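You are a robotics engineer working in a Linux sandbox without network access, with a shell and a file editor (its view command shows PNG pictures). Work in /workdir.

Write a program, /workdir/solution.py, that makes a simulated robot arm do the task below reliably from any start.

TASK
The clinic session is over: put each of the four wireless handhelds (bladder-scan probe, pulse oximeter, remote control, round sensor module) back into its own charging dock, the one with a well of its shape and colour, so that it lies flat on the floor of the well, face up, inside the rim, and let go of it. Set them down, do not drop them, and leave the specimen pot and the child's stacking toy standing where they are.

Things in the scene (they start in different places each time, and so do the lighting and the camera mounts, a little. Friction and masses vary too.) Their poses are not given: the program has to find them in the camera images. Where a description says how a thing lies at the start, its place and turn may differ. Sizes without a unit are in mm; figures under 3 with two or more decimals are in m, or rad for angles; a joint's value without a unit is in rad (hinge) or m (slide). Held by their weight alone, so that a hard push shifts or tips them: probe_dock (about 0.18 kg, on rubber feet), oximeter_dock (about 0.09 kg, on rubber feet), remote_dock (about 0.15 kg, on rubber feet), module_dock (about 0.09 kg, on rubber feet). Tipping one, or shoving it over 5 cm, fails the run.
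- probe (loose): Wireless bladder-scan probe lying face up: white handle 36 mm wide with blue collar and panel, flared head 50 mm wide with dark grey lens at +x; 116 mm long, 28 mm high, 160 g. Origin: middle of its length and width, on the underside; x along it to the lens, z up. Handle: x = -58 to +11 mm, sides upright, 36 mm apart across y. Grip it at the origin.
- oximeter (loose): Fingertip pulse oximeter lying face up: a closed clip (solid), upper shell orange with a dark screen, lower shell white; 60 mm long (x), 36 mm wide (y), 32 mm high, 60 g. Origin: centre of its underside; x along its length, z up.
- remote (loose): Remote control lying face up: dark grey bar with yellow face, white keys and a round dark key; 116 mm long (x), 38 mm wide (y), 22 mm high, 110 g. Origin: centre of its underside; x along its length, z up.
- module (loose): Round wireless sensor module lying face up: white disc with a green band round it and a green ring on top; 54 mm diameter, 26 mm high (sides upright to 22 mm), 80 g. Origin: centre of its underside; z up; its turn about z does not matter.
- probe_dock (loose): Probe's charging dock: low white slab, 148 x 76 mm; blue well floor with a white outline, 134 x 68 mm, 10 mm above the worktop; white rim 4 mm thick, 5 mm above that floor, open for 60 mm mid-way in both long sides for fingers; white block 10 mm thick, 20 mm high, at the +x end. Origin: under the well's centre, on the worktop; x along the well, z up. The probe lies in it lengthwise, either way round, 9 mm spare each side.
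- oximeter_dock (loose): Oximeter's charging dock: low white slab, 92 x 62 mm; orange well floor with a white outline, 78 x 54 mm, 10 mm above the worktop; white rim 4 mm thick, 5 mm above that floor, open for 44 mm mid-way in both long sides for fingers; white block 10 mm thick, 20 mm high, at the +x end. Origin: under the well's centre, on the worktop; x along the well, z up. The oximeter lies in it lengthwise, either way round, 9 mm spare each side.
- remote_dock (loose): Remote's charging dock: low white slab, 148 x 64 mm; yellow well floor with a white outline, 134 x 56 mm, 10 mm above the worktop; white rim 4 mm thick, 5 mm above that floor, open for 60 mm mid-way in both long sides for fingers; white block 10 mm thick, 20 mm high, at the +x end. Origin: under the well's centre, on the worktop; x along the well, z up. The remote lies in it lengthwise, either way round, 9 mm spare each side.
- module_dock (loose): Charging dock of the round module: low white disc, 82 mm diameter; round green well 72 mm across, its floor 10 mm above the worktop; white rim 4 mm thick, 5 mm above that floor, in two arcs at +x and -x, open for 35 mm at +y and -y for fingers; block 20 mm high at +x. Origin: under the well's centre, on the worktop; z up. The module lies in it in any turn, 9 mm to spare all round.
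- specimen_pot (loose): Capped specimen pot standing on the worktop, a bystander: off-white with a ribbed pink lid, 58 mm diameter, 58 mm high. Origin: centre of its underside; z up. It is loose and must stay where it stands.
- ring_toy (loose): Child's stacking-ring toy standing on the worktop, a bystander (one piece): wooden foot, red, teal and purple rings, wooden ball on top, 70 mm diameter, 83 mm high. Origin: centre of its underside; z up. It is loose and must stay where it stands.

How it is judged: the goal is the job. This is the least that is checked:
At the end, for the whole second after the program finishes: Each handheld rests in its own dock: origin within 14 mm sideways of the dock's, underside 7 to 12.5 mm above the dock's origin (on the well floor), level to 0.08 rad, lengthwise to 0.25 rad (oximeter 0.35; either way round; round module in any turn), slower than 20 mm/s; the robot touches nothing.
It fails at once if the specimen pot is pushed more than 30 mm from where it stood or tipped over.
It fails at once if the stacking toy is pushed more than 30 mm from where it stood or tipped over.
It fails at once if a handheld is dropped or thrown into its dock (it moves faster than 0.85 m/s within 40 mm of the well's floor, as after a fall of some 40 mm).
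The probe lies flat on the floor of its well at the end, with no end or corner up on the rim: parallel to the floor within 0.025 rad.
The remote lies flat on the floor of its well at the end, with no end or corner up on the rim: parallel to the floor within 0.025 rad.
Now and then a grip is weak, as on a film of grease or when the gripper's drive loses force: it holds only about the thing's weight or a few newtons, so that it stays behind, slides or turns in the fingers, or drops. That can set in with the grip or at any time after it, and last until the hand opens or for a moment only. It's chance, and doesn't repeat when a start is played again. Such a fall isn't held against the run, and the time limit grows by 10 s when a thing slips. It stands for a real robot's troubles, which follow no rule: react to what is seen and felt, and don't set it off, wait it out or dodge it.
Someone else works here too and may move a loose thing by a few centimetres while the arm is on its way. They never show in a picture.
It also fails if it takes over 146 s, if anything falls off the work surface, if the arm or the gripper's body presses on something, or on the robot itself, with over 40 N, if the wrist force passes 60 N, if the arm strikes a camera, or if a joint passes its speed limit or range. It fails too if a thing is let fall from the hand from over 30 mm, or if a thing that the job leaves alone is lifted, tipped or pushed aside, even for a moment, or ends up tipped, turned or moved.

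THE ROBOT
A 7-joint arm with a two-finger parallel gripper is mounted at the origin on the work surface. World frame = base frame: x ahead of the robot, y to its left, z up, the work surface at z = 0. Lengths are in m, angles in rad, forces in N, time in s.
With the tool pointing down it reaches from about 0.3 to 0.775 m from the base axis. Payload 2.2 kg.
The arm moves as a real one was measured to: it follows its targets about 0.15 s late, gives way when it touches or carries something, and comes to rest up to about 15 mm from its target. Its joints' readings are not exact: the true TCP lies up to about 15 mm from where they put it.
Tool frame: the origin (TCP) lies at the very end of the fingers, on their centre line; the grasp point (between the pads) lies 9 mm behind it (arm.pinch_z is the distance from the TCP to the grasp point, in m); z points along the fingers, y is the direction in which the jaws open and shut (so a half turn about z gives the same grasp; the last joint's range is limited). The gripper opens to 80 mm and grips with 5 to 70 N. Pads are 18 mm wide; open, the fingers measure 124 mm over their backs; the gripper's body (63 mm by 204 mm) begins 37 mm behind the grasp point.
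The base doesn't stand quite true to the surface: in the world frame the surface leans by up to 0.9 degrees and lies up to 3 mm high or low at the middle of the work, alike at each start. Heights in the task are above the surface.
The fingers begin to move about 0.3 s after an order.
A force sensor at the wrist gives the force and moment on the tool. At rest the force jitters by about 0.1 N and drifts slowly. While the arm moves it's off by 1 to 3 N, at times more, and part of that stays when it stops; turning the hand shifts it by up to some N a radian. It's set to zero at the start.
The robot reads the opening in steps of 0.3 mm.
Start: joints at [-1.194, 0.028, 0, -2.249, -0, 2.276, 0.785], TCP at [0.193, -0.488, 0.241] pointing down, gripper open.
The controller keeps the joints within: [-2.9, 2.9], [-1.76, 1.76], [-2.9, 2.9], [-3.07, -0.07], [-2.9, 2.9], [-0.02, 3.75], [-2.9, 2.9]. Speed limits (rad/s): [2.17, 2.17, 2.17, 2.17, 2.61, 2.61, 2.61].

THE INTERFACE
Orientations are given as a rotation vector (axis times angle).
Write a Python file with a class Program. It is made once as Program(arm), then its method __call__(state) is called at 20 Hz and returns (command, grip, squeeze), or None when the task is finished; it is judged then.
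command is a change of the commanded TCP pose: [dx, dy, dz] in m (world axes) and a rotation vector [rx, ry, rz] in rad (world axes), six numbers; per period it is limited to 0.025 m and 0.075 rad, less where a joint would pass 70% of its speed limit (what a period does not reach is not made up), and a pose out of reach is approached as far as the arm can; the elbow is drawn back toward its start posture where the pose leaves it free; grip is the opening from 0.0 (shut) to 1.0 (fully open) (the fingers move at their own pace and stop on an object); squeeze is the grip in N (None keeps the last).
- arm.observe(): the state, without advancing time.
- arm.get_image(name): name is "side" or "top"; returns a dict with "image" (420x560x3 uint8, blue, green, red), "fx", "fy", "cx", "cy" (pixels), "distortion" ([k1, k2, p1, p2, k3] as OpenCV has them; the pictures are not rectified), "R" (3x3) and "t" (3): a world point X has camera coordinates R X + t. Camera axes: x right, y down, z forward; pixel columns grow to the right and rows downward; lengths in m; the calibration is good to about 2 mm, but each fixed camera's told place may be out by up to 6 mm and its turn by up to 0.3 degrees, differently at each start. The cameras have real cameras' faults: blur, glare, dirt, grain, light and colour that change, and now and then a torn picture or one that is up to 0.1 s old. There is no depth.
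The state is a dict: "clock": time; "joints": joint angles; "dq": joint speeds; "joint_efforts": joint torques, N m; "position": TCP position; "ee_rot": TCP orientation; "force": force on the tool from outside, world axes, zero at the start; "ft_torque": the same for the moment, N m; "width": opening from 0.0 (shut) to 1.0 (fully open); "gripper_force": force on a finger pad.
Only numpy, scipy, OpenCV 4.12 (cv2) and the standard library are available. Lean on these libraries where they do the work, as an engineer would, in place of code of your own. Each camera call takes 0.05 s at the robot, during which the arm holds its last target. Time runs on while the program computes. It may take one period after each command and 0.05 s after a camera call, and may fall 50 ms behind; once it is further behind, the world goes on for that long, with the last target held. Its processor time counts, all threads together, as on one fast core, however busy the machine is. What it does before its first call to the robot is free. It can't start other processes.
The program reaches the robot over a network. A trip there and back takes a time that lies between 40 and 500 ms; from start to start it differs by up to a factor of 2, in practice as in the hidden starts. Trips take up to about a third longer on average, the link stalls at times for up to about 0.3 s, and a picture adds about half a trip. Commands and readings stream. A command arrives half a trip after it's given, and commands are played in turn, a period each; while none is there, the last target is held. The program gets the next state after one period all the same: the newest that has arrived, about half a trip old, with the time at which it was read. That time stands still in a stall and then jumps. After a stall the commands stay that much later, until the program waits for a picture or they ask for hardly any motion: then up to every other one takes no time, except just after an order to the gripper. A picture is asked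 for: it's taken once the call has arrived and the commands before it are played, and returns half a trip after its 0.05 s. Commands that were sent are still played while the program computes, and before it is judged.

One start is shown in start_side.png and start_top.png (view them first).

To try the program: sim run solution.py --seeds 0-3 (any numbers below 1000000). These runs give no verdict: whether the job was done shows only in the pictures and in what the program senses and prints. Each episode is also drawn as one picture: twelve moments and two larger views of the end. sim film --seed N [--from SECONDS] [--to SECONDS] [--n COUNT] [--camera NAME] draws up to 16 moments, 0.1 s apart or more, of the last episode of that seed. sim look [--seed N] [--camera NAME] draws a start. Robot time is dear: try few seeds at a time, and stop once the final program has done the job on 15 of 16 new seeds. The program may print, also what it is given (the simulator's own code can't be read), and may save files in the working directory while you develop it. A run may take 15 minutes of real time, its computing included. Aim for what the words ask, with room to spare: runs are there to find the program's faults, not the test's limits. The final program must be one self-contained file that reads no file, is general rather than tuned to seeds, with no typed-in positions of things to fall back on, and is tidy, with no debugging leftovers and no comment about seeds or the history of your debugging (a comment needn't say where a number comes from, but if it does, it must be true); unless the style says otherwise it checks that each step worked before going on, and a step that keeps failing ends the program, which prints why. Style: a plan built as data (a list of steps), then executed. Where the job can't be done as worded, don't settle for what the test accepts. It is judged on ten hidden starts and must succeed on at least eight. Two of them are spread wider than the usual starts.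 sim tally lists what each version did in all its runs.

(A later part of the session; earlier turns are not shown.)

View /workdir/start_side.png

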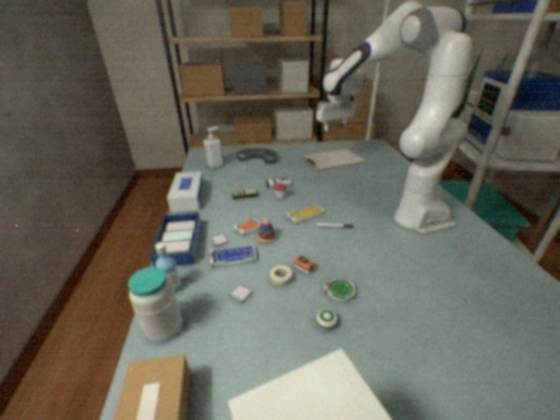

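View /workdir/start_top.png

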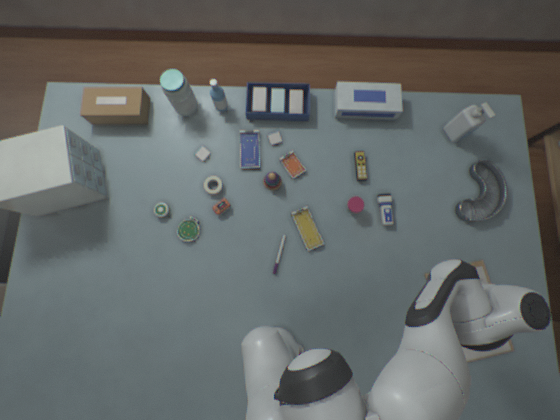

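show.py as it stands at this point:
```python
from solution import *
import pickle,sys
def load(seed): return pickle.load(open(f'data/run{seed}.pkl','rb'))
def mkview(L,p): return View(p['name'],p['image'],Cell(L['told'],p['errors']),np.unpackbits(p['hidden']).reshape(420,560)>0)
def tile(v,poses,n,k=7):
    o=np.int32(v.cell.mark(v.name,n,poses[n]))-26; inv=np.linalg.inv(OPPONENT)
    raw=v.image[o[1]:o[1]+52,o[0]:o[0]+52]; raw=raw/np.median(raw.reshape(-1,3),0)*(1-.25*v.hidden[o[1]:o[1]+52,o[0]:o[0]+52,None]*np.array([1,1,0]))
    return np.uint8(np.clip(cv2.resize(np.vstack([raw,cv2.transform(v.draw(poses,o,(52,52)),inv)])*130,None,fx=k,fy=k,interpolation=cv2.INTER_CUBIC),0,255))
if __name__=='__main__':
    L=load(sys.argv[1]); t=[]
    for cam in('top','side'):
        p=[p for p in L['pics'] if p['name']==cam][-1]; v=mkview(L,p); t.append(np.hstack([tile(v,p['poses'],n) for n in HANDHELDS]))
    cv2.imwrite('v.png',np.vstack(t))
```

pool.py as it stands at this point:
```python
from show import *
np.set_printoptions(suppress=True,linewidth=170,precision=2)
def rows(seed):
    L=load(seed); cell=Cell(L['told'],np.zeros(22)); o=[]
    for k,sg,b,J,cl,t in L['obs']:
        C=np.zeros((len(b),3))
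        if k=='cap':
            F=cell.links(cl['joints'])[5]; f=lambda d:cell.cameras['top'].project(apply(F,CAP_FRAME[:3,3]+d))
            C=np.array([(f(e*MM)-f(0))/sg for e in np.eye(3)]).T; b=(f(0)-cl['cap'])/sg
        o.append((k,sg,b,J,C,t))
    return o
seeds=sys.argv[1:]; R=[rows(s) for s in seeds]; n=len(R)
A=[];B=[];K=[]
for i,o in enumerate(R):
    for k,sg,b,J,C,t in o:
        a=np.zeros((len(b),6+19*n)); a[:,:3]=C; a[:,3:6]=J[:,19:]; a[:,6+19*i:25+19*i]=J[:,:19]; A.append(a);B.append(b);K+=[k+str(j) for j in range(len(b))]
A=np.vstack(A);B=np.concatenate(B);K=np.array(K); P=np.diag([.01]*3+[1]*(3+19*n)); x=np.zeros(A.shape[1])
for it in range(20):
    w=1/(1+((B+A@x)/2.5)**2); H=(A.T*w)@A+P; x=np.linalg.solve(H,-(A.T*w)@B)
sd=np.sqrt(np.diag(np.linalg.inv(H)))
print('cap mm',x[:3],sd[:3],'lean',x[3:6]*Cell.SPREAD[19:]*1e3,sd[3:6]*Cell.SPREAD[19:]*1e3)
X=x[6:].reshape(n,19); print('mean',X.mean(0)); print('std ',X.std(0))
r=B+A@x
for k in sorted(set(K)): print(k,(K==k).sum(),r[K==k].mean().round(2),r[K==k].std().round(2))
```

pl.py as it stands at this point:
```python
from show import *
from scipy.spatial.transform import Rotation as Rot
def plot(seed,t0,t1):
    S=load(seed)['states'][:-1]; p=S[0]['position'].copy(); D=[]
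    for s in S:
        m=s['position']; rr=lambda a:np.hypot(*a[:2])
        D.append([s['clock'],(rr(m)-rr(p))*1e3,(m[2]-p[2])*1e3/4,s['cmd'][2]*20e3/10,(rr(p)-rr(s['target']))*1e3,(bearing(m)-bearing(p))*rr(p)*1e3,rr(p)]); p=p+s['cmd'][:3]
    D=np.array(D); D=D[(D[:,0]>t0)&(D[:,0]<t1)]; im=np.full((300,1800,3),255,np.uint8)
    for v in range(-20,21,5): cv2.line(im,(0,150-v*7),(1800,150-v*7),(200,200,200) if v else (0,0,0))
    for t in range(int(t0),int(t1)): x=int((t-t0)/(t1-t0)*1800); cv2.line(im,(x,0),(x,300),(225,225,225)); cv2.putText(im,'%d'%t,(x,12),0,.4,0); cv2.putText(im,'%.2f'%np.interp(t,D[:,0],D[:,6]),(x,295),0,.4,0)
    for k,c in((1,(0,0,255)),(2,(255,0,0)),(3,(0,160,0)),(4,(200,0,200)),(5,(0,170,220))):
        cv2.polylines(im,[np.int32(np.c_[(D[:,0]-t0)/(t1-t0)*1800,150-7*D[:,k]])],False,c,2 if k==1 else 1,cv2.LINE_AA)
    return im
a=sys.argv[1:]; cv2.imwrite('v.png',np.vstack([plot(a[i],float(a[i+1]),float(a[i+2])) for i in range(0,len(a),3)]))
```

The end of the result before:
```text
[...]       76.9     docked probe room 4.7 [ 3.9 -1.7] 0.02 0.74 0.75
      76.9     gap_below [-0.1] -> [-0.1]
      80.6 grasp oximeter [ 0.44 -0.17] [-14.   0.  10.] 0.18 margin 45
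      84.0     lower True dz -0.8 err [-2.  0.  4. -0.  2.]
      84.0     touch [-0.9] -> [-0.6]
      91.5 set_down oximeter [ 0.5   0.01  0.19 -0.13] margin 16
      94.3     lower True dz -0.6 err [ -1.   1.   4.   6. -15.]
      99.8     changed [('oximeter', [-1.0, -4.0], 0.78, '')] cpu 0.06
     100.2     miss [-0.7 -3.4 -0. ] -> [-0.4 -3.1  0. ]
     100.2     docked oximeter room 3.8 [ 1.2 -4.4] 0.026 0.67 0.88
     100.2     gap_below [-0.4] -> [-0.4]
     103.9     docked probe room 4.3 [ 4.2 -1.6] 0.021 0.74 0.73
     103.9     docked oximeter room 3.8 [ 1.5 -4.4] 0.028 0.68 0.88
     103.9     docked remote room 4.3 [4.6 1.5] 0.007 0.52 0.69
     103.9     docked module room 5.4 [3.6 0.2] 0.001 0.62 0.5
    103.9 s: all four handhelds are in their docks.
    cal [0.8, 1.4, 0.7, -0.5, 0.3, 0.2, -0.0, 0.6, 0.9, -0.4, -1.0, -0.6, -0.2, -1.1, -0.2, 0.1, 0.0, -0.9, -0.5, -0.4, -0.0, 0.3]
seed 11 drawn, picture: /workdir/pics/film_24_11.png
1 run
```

```bash
cd /workdir; cat > slips.py <<'E'
from show import *
for seed in sys.argv[1:]:
    S=load(seed)['states']; on=False; ev=[]
    for s in S:
        if s['gap']>0: on=False
        elif s['gripper_force']>45: on=True
        elif on: ev.append((round(s['clock'],2),round(s['gripper_force'],1),round(s['width']*80),round(s['position'][2]*1e3)))
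    print(seed,len(ev),ev[:14])
E
python3 slips.py 1 2 3 4 5 6 9 11; python3 pool.py 1 2 3 4 5 6 9 11; python3 pl.py 3 34 54 5 7 27 6 34 54 11 56 76 11 80 100
```

View /workdir/pics/film_24_11.png

```text
1 0 []
2 95 [(55.29, 41.9, 36, 21), (55.34, 39.9, 36, 21), (55.42, 39.7, 36, 21), (55.45, 39.7, 36, 21), (55.5, 39.7, 36, 21), (55.57, 39.7, 36, 21), (55.62, 39.7, 36, 21), (55.67, 39.7, 36, 21), (55.68, 39.7, 36, 21), (55.77, 39.7, 36, 23), (55.82, 39.7, 36, 24), (55.86, 39.7, 36, 26), (55.86, 39.7, 36, 26), (55.86, 39.7, 36, 26)]
3 0 []
4 0 []
5 0 []
6 0 []
9 0 []
11 0 []
cap mm [-0.09  0.82  0.01] [0.5  0.74 0.33] lean [-1.09 -0.91  1.86] [0.47 1.12 0.49]
mean [ 0.45  1.56  0.8  -0.33  0.22  0.33 -0.19 -0.2   0.09  0.29 -0.22 -0.23  0.27 -0.31  0.53  0.23 -0.52 -0.42 -0.26]
std  [0.25 0.29 0.26 0.46 0.36 0.58 0.41 0.48 0.85 0.46 0.53 0.81 0.64 0.41 0.64 0.45 0.59 0.52 0.44]
cap0 117 -0.02 0.35
cap1 117 -0.02 0.31
gap_below0 32 0.3 0.47
miss0 34 0.3 0.78
miss1 34 -0.01 0.92
miss2 34 0.57 1.84
side0 133 0.03 0.69
side1 133 -0.02 0.89
touch0 30 -0.0 0.63
```

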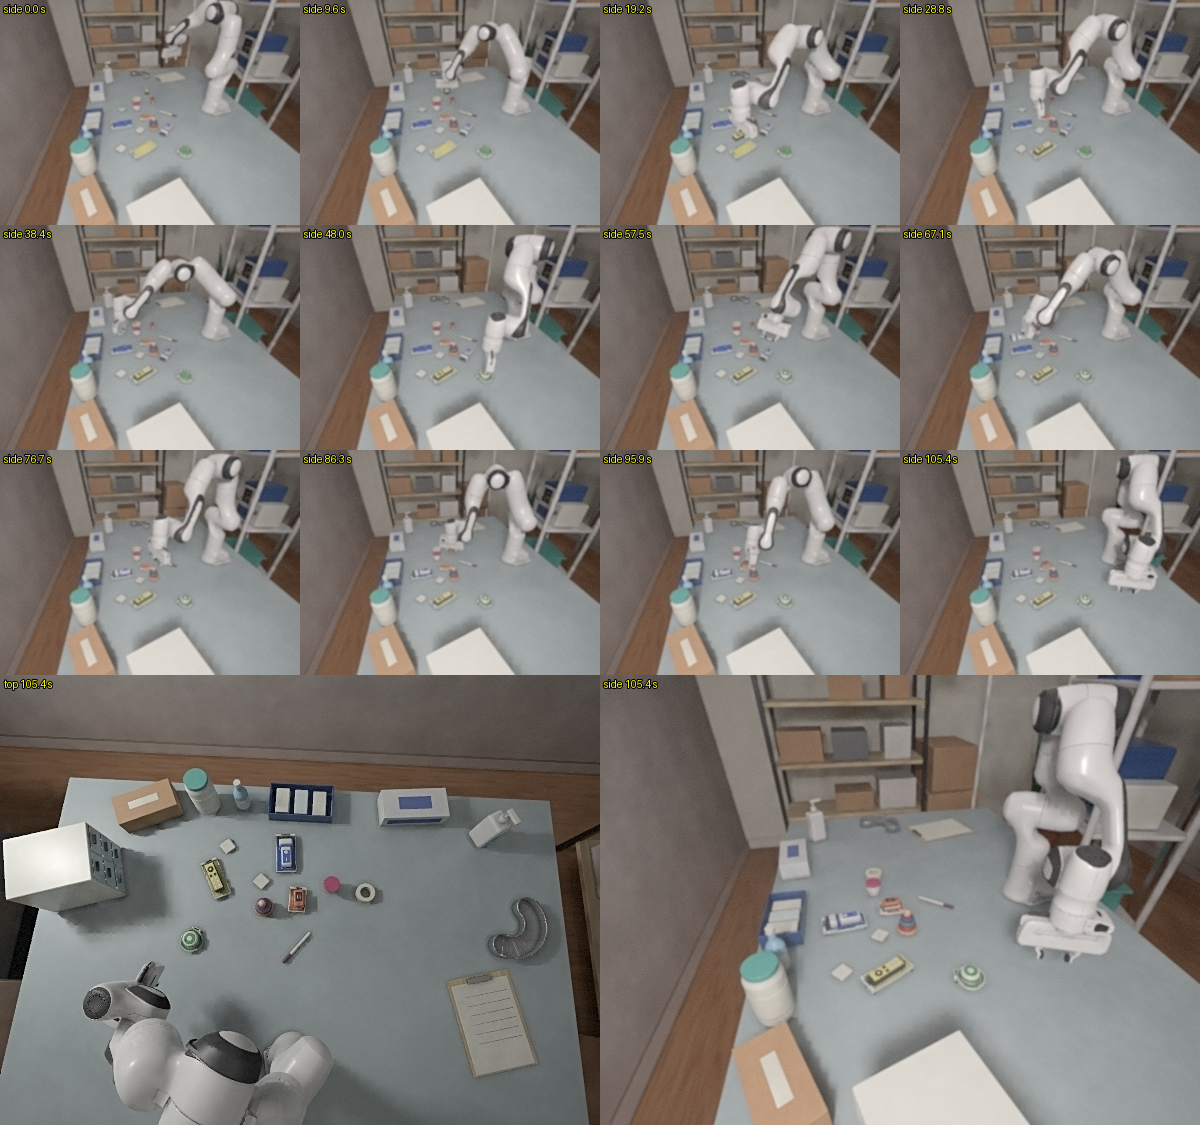

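View /workdir/v.png

```bash
cd /workdir; python3 - <<'E'
from show import *
for seed in (3,5,6,11):
    S=load(seed)['states']; o=[]; cur=None
    for a,s in zip(S,S[1:]):
        vert=np.allclose(a['target'][:2],s['target'][:2]) and s['position'][2]<.075
        if vert:
            d=s['position'][:2]-s['target'][:2]; u=s['target'][:2]/np.linalg.norm(s['target'][:2])
            cur=(cur or [])+[(d@u*1e3,(u[0]*d[1]-u[1]*d[0])*1e3,s['position'][2])]
        elif cur:
            c=np.array(cur); m=c[len(c)//2-3:len(c)//2+3].mean(0); c=c-m; h=len(c)//2
            o.append('dn %+.0f/%+.0f up %+.0f/%+.0f t%.0f'%(c[:h,0].min(),c[:h,0].max(),c[h:,0].min(),c[h:,0].max(),abs(c[:,1]).max())); cur=None
    print(seed,' | '.join(o))
S=load(2)['states']
for s in S:
    if 55<s['clock']<60.6: print(round(s['clock'],2),round(s['gripper_force'],1),s['force'][2].round(1),end=' | ')
E
```

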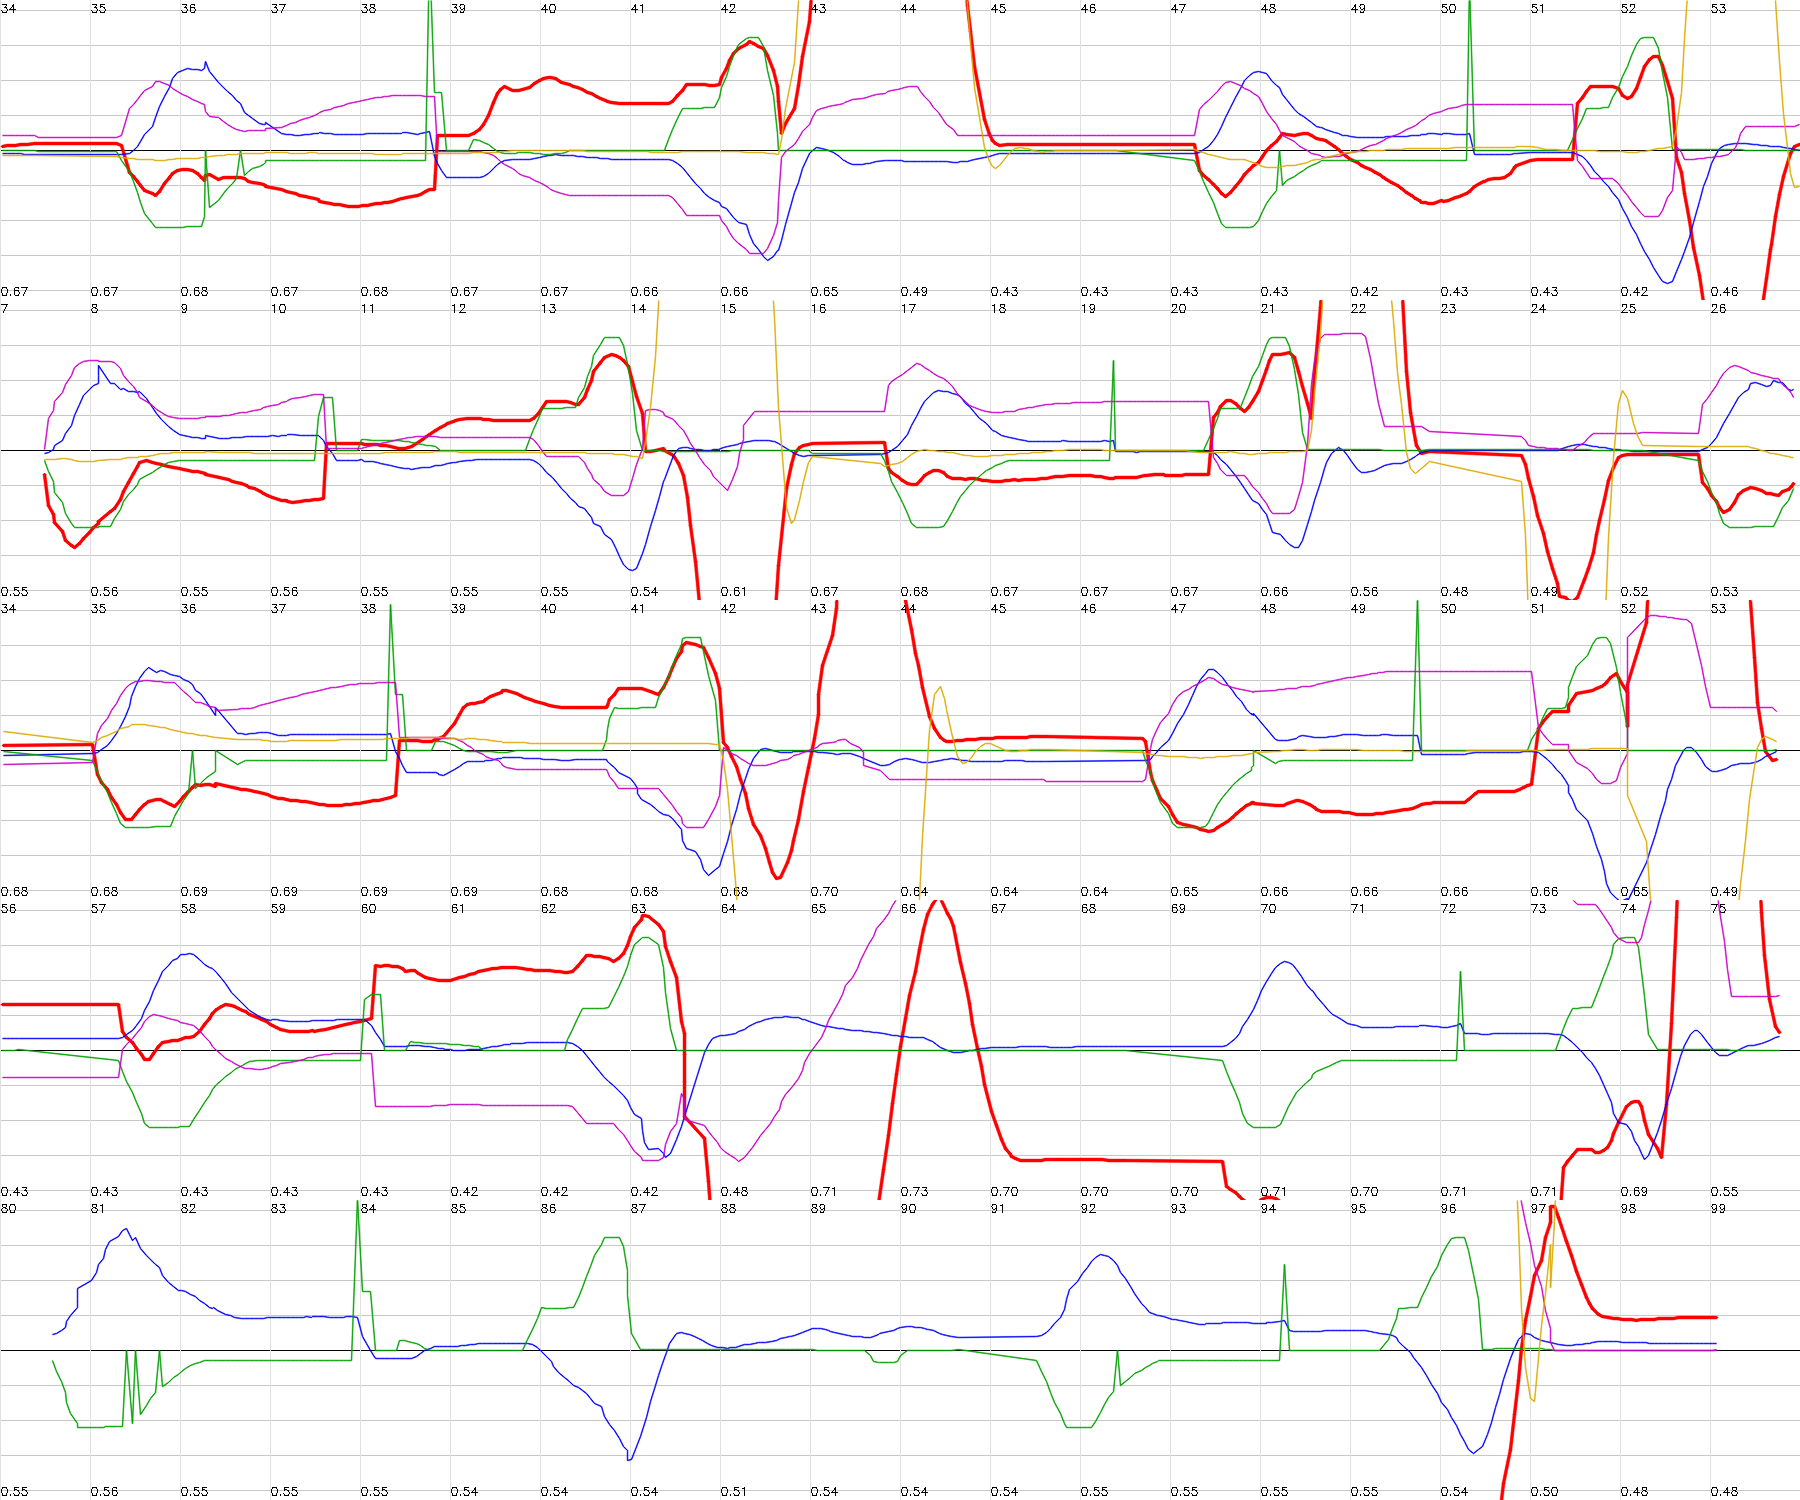

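```text
3 dn -3/-0 up -0/+2 t1 | dn -5/+2 up +0/+4 t1 | dn -9/+1 up -7/+1 t1 | dn -5/+2 up -1/+4 t1 | dn -4/+0 up -1/+0 t2 | dn -3/+0 up -3/+0 t0 | dn -1/+5 up -0/+6 t1 | dn -3/+0 up -0/+2 t1
5 dn -2/+4 up +0/+6 t1 | dn -2/+0 up -1/+2 t1 | dn -4/-0 up -1/+2 t1 | dn -2/-0 up +0/+5 t0 | dn -3/+0 up -0/+4 t1 | dn -3/-0 up -3/+2 t1 | dn -3/+1 up -0/+1 t1 | dn -4/+2 up +0/+5 t0
6 dn -3/+3 up -0/+2 t3 | dn -1/+0 up -5/+0 t1 | dn -5/-1 up -2/+2 t1 | dn -3/-0 up +0/+4 t1 | dn -6/-0 up -1/+2 t2 | dn -6/+0 up -0/+3 t1 | dn -8/+1 up -5/+0 t1 | dn -2/+5 up -0/+4 t2
11 dn -1/+5 up +0/+10 t2 | dn -3/+1 up +0/+5 t1 | dn -9/+0 up -5/+0 t1 | dn -4/+0 up -1/+3 t1 | dn -1/+4 up -1/+2 t4 | dn -10/-0 up -1/+2 t2 | dn -6/+0 up -1/+2 t2 | dn -4/-0 up -3/+1 t3
55.02 0.0 -0.0 | 55.07 0.2 0.2 | 55.12 50.0 -0.0 | 55.17 50.0 0.3 | 55.19 50.0 0.1 | 55.26 50.0 0.4 | 55.29 41.9 0.3 | 55.34 39.9 0.3 | 55.42 39.7 0.2 | 55.45 39.7 0.2 | 55.5 39.7 0.2 | 55.57 39.7 -0.5 | 55.62 39.7 -1.8 | 55.67 39.7 -2.2 | 55.68 39.7 -2.1 | 55.77 39.7 -1.9 | 55.82 39.7 -2.0 | 55.86 39.7 -1.7 | 55.86 39.7 -1.7 | 55.86 39.7 -1.7 | 55.86 39.7 -1.7 | 56.04 39.7 -2.5 | 56.09 39.7 -1.0 | 56.16 39.7 -0.7 | 56.2 39.7 -1.6 | 56.24 39.7 -2.6 | 56.3 39.7 -3.4 | 56.37 39.7 -2.9 | 56.42 39.7 -2.9 | 56.47 39.7 -3.5 | 56.52 39.7 -2.2 | 56.57 39.7 -1.5 | 56.61 39.7 -1.0 | 56.67 39.7 -2.1 | 56.72 39.7 -0.7 | 56.77 39.7 0.0 | 56.83 39.7 -0.2 | 56.87 39.7 -1.0 | 56.92 39.7 -1.8 | 56.97 39.7 -2.0 | 56.98 39.7 -1.9 | 57.08 39.7 -1.9 | 57.11 39.7 -1.9 | 57.17 39.7 -2.0 | 57.79 39.7 -1.7 | 57.88 39.7 -1.7 | 57.92 39.7 -1.7 | 57.97 39.7 -1.7 | 58.02 39.7 -1.8 | 58.02 39.7 -1.8 | 58.12 39.7 -1.7 | 58.17 39.7 -1.9 | 58.23 39.7 -1.7 | 58.27 39.7 -2.0 | 58.32 39.7 -1.1 | 58.38 39.7 -1.0 | 58.4 39.7 -1.0 | 58.45 39.7 -0.6 | 58.51 39.7 -1.3 | 58.58 39.7 -1.3 | 58.62 39.7 -1.0 | 58.67 39.7 -1.5 | 58.73 39.7 -1.4 | 58.76 39.7 -1.4 | 58.81 39.7 -1.3 | 58.88 39.7 -1.9 | 58.92 39.7 -2.5 | 58.97 39.7 -2.5 | 59.02 39.7 -2.3 | 59.07 39.7 -2.1 | 59.12 39.7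 -2.2 | 59.17 39.7 -2.2 | 59.23 39.7 -1.9 | 59.28 39.7 -1.8 | 59.33 39.7 -1.7 | 59.38 39.7 -1.7 | 59.4 39.7 -1.8 | 59.48 39.7 -1.8 | 59.52 39.7 -1.5 | 59.58 39.7 -1.6 | 59.63 39.7 -1.9 | 59.68 39.7 -1.8 | 59.73 39.7 -1.9 | 59.78 39.7 -1.8 | 59.81 39.7 -1.9 | 59.83 39.7 -1.7 | 59.93 39.7 -1.5 | 59.98 39.7 -1.8 | 60.02 39.7 -1.8 | 60.07 39.7 -1.8 | 60.12 39.7 -0.1 | 60.18 39.6 -0.4 | 60.23 39.7 0.8 | 60.24 39.7 1.2 | 60.28 39.7 1.7 | 60.38 39.7 3.0 | 60.43 39.7 3.5 | 60.44 39.7 3.6 | 60.49 39.7 3.5 | 60.56 39.7 3.6 |
```

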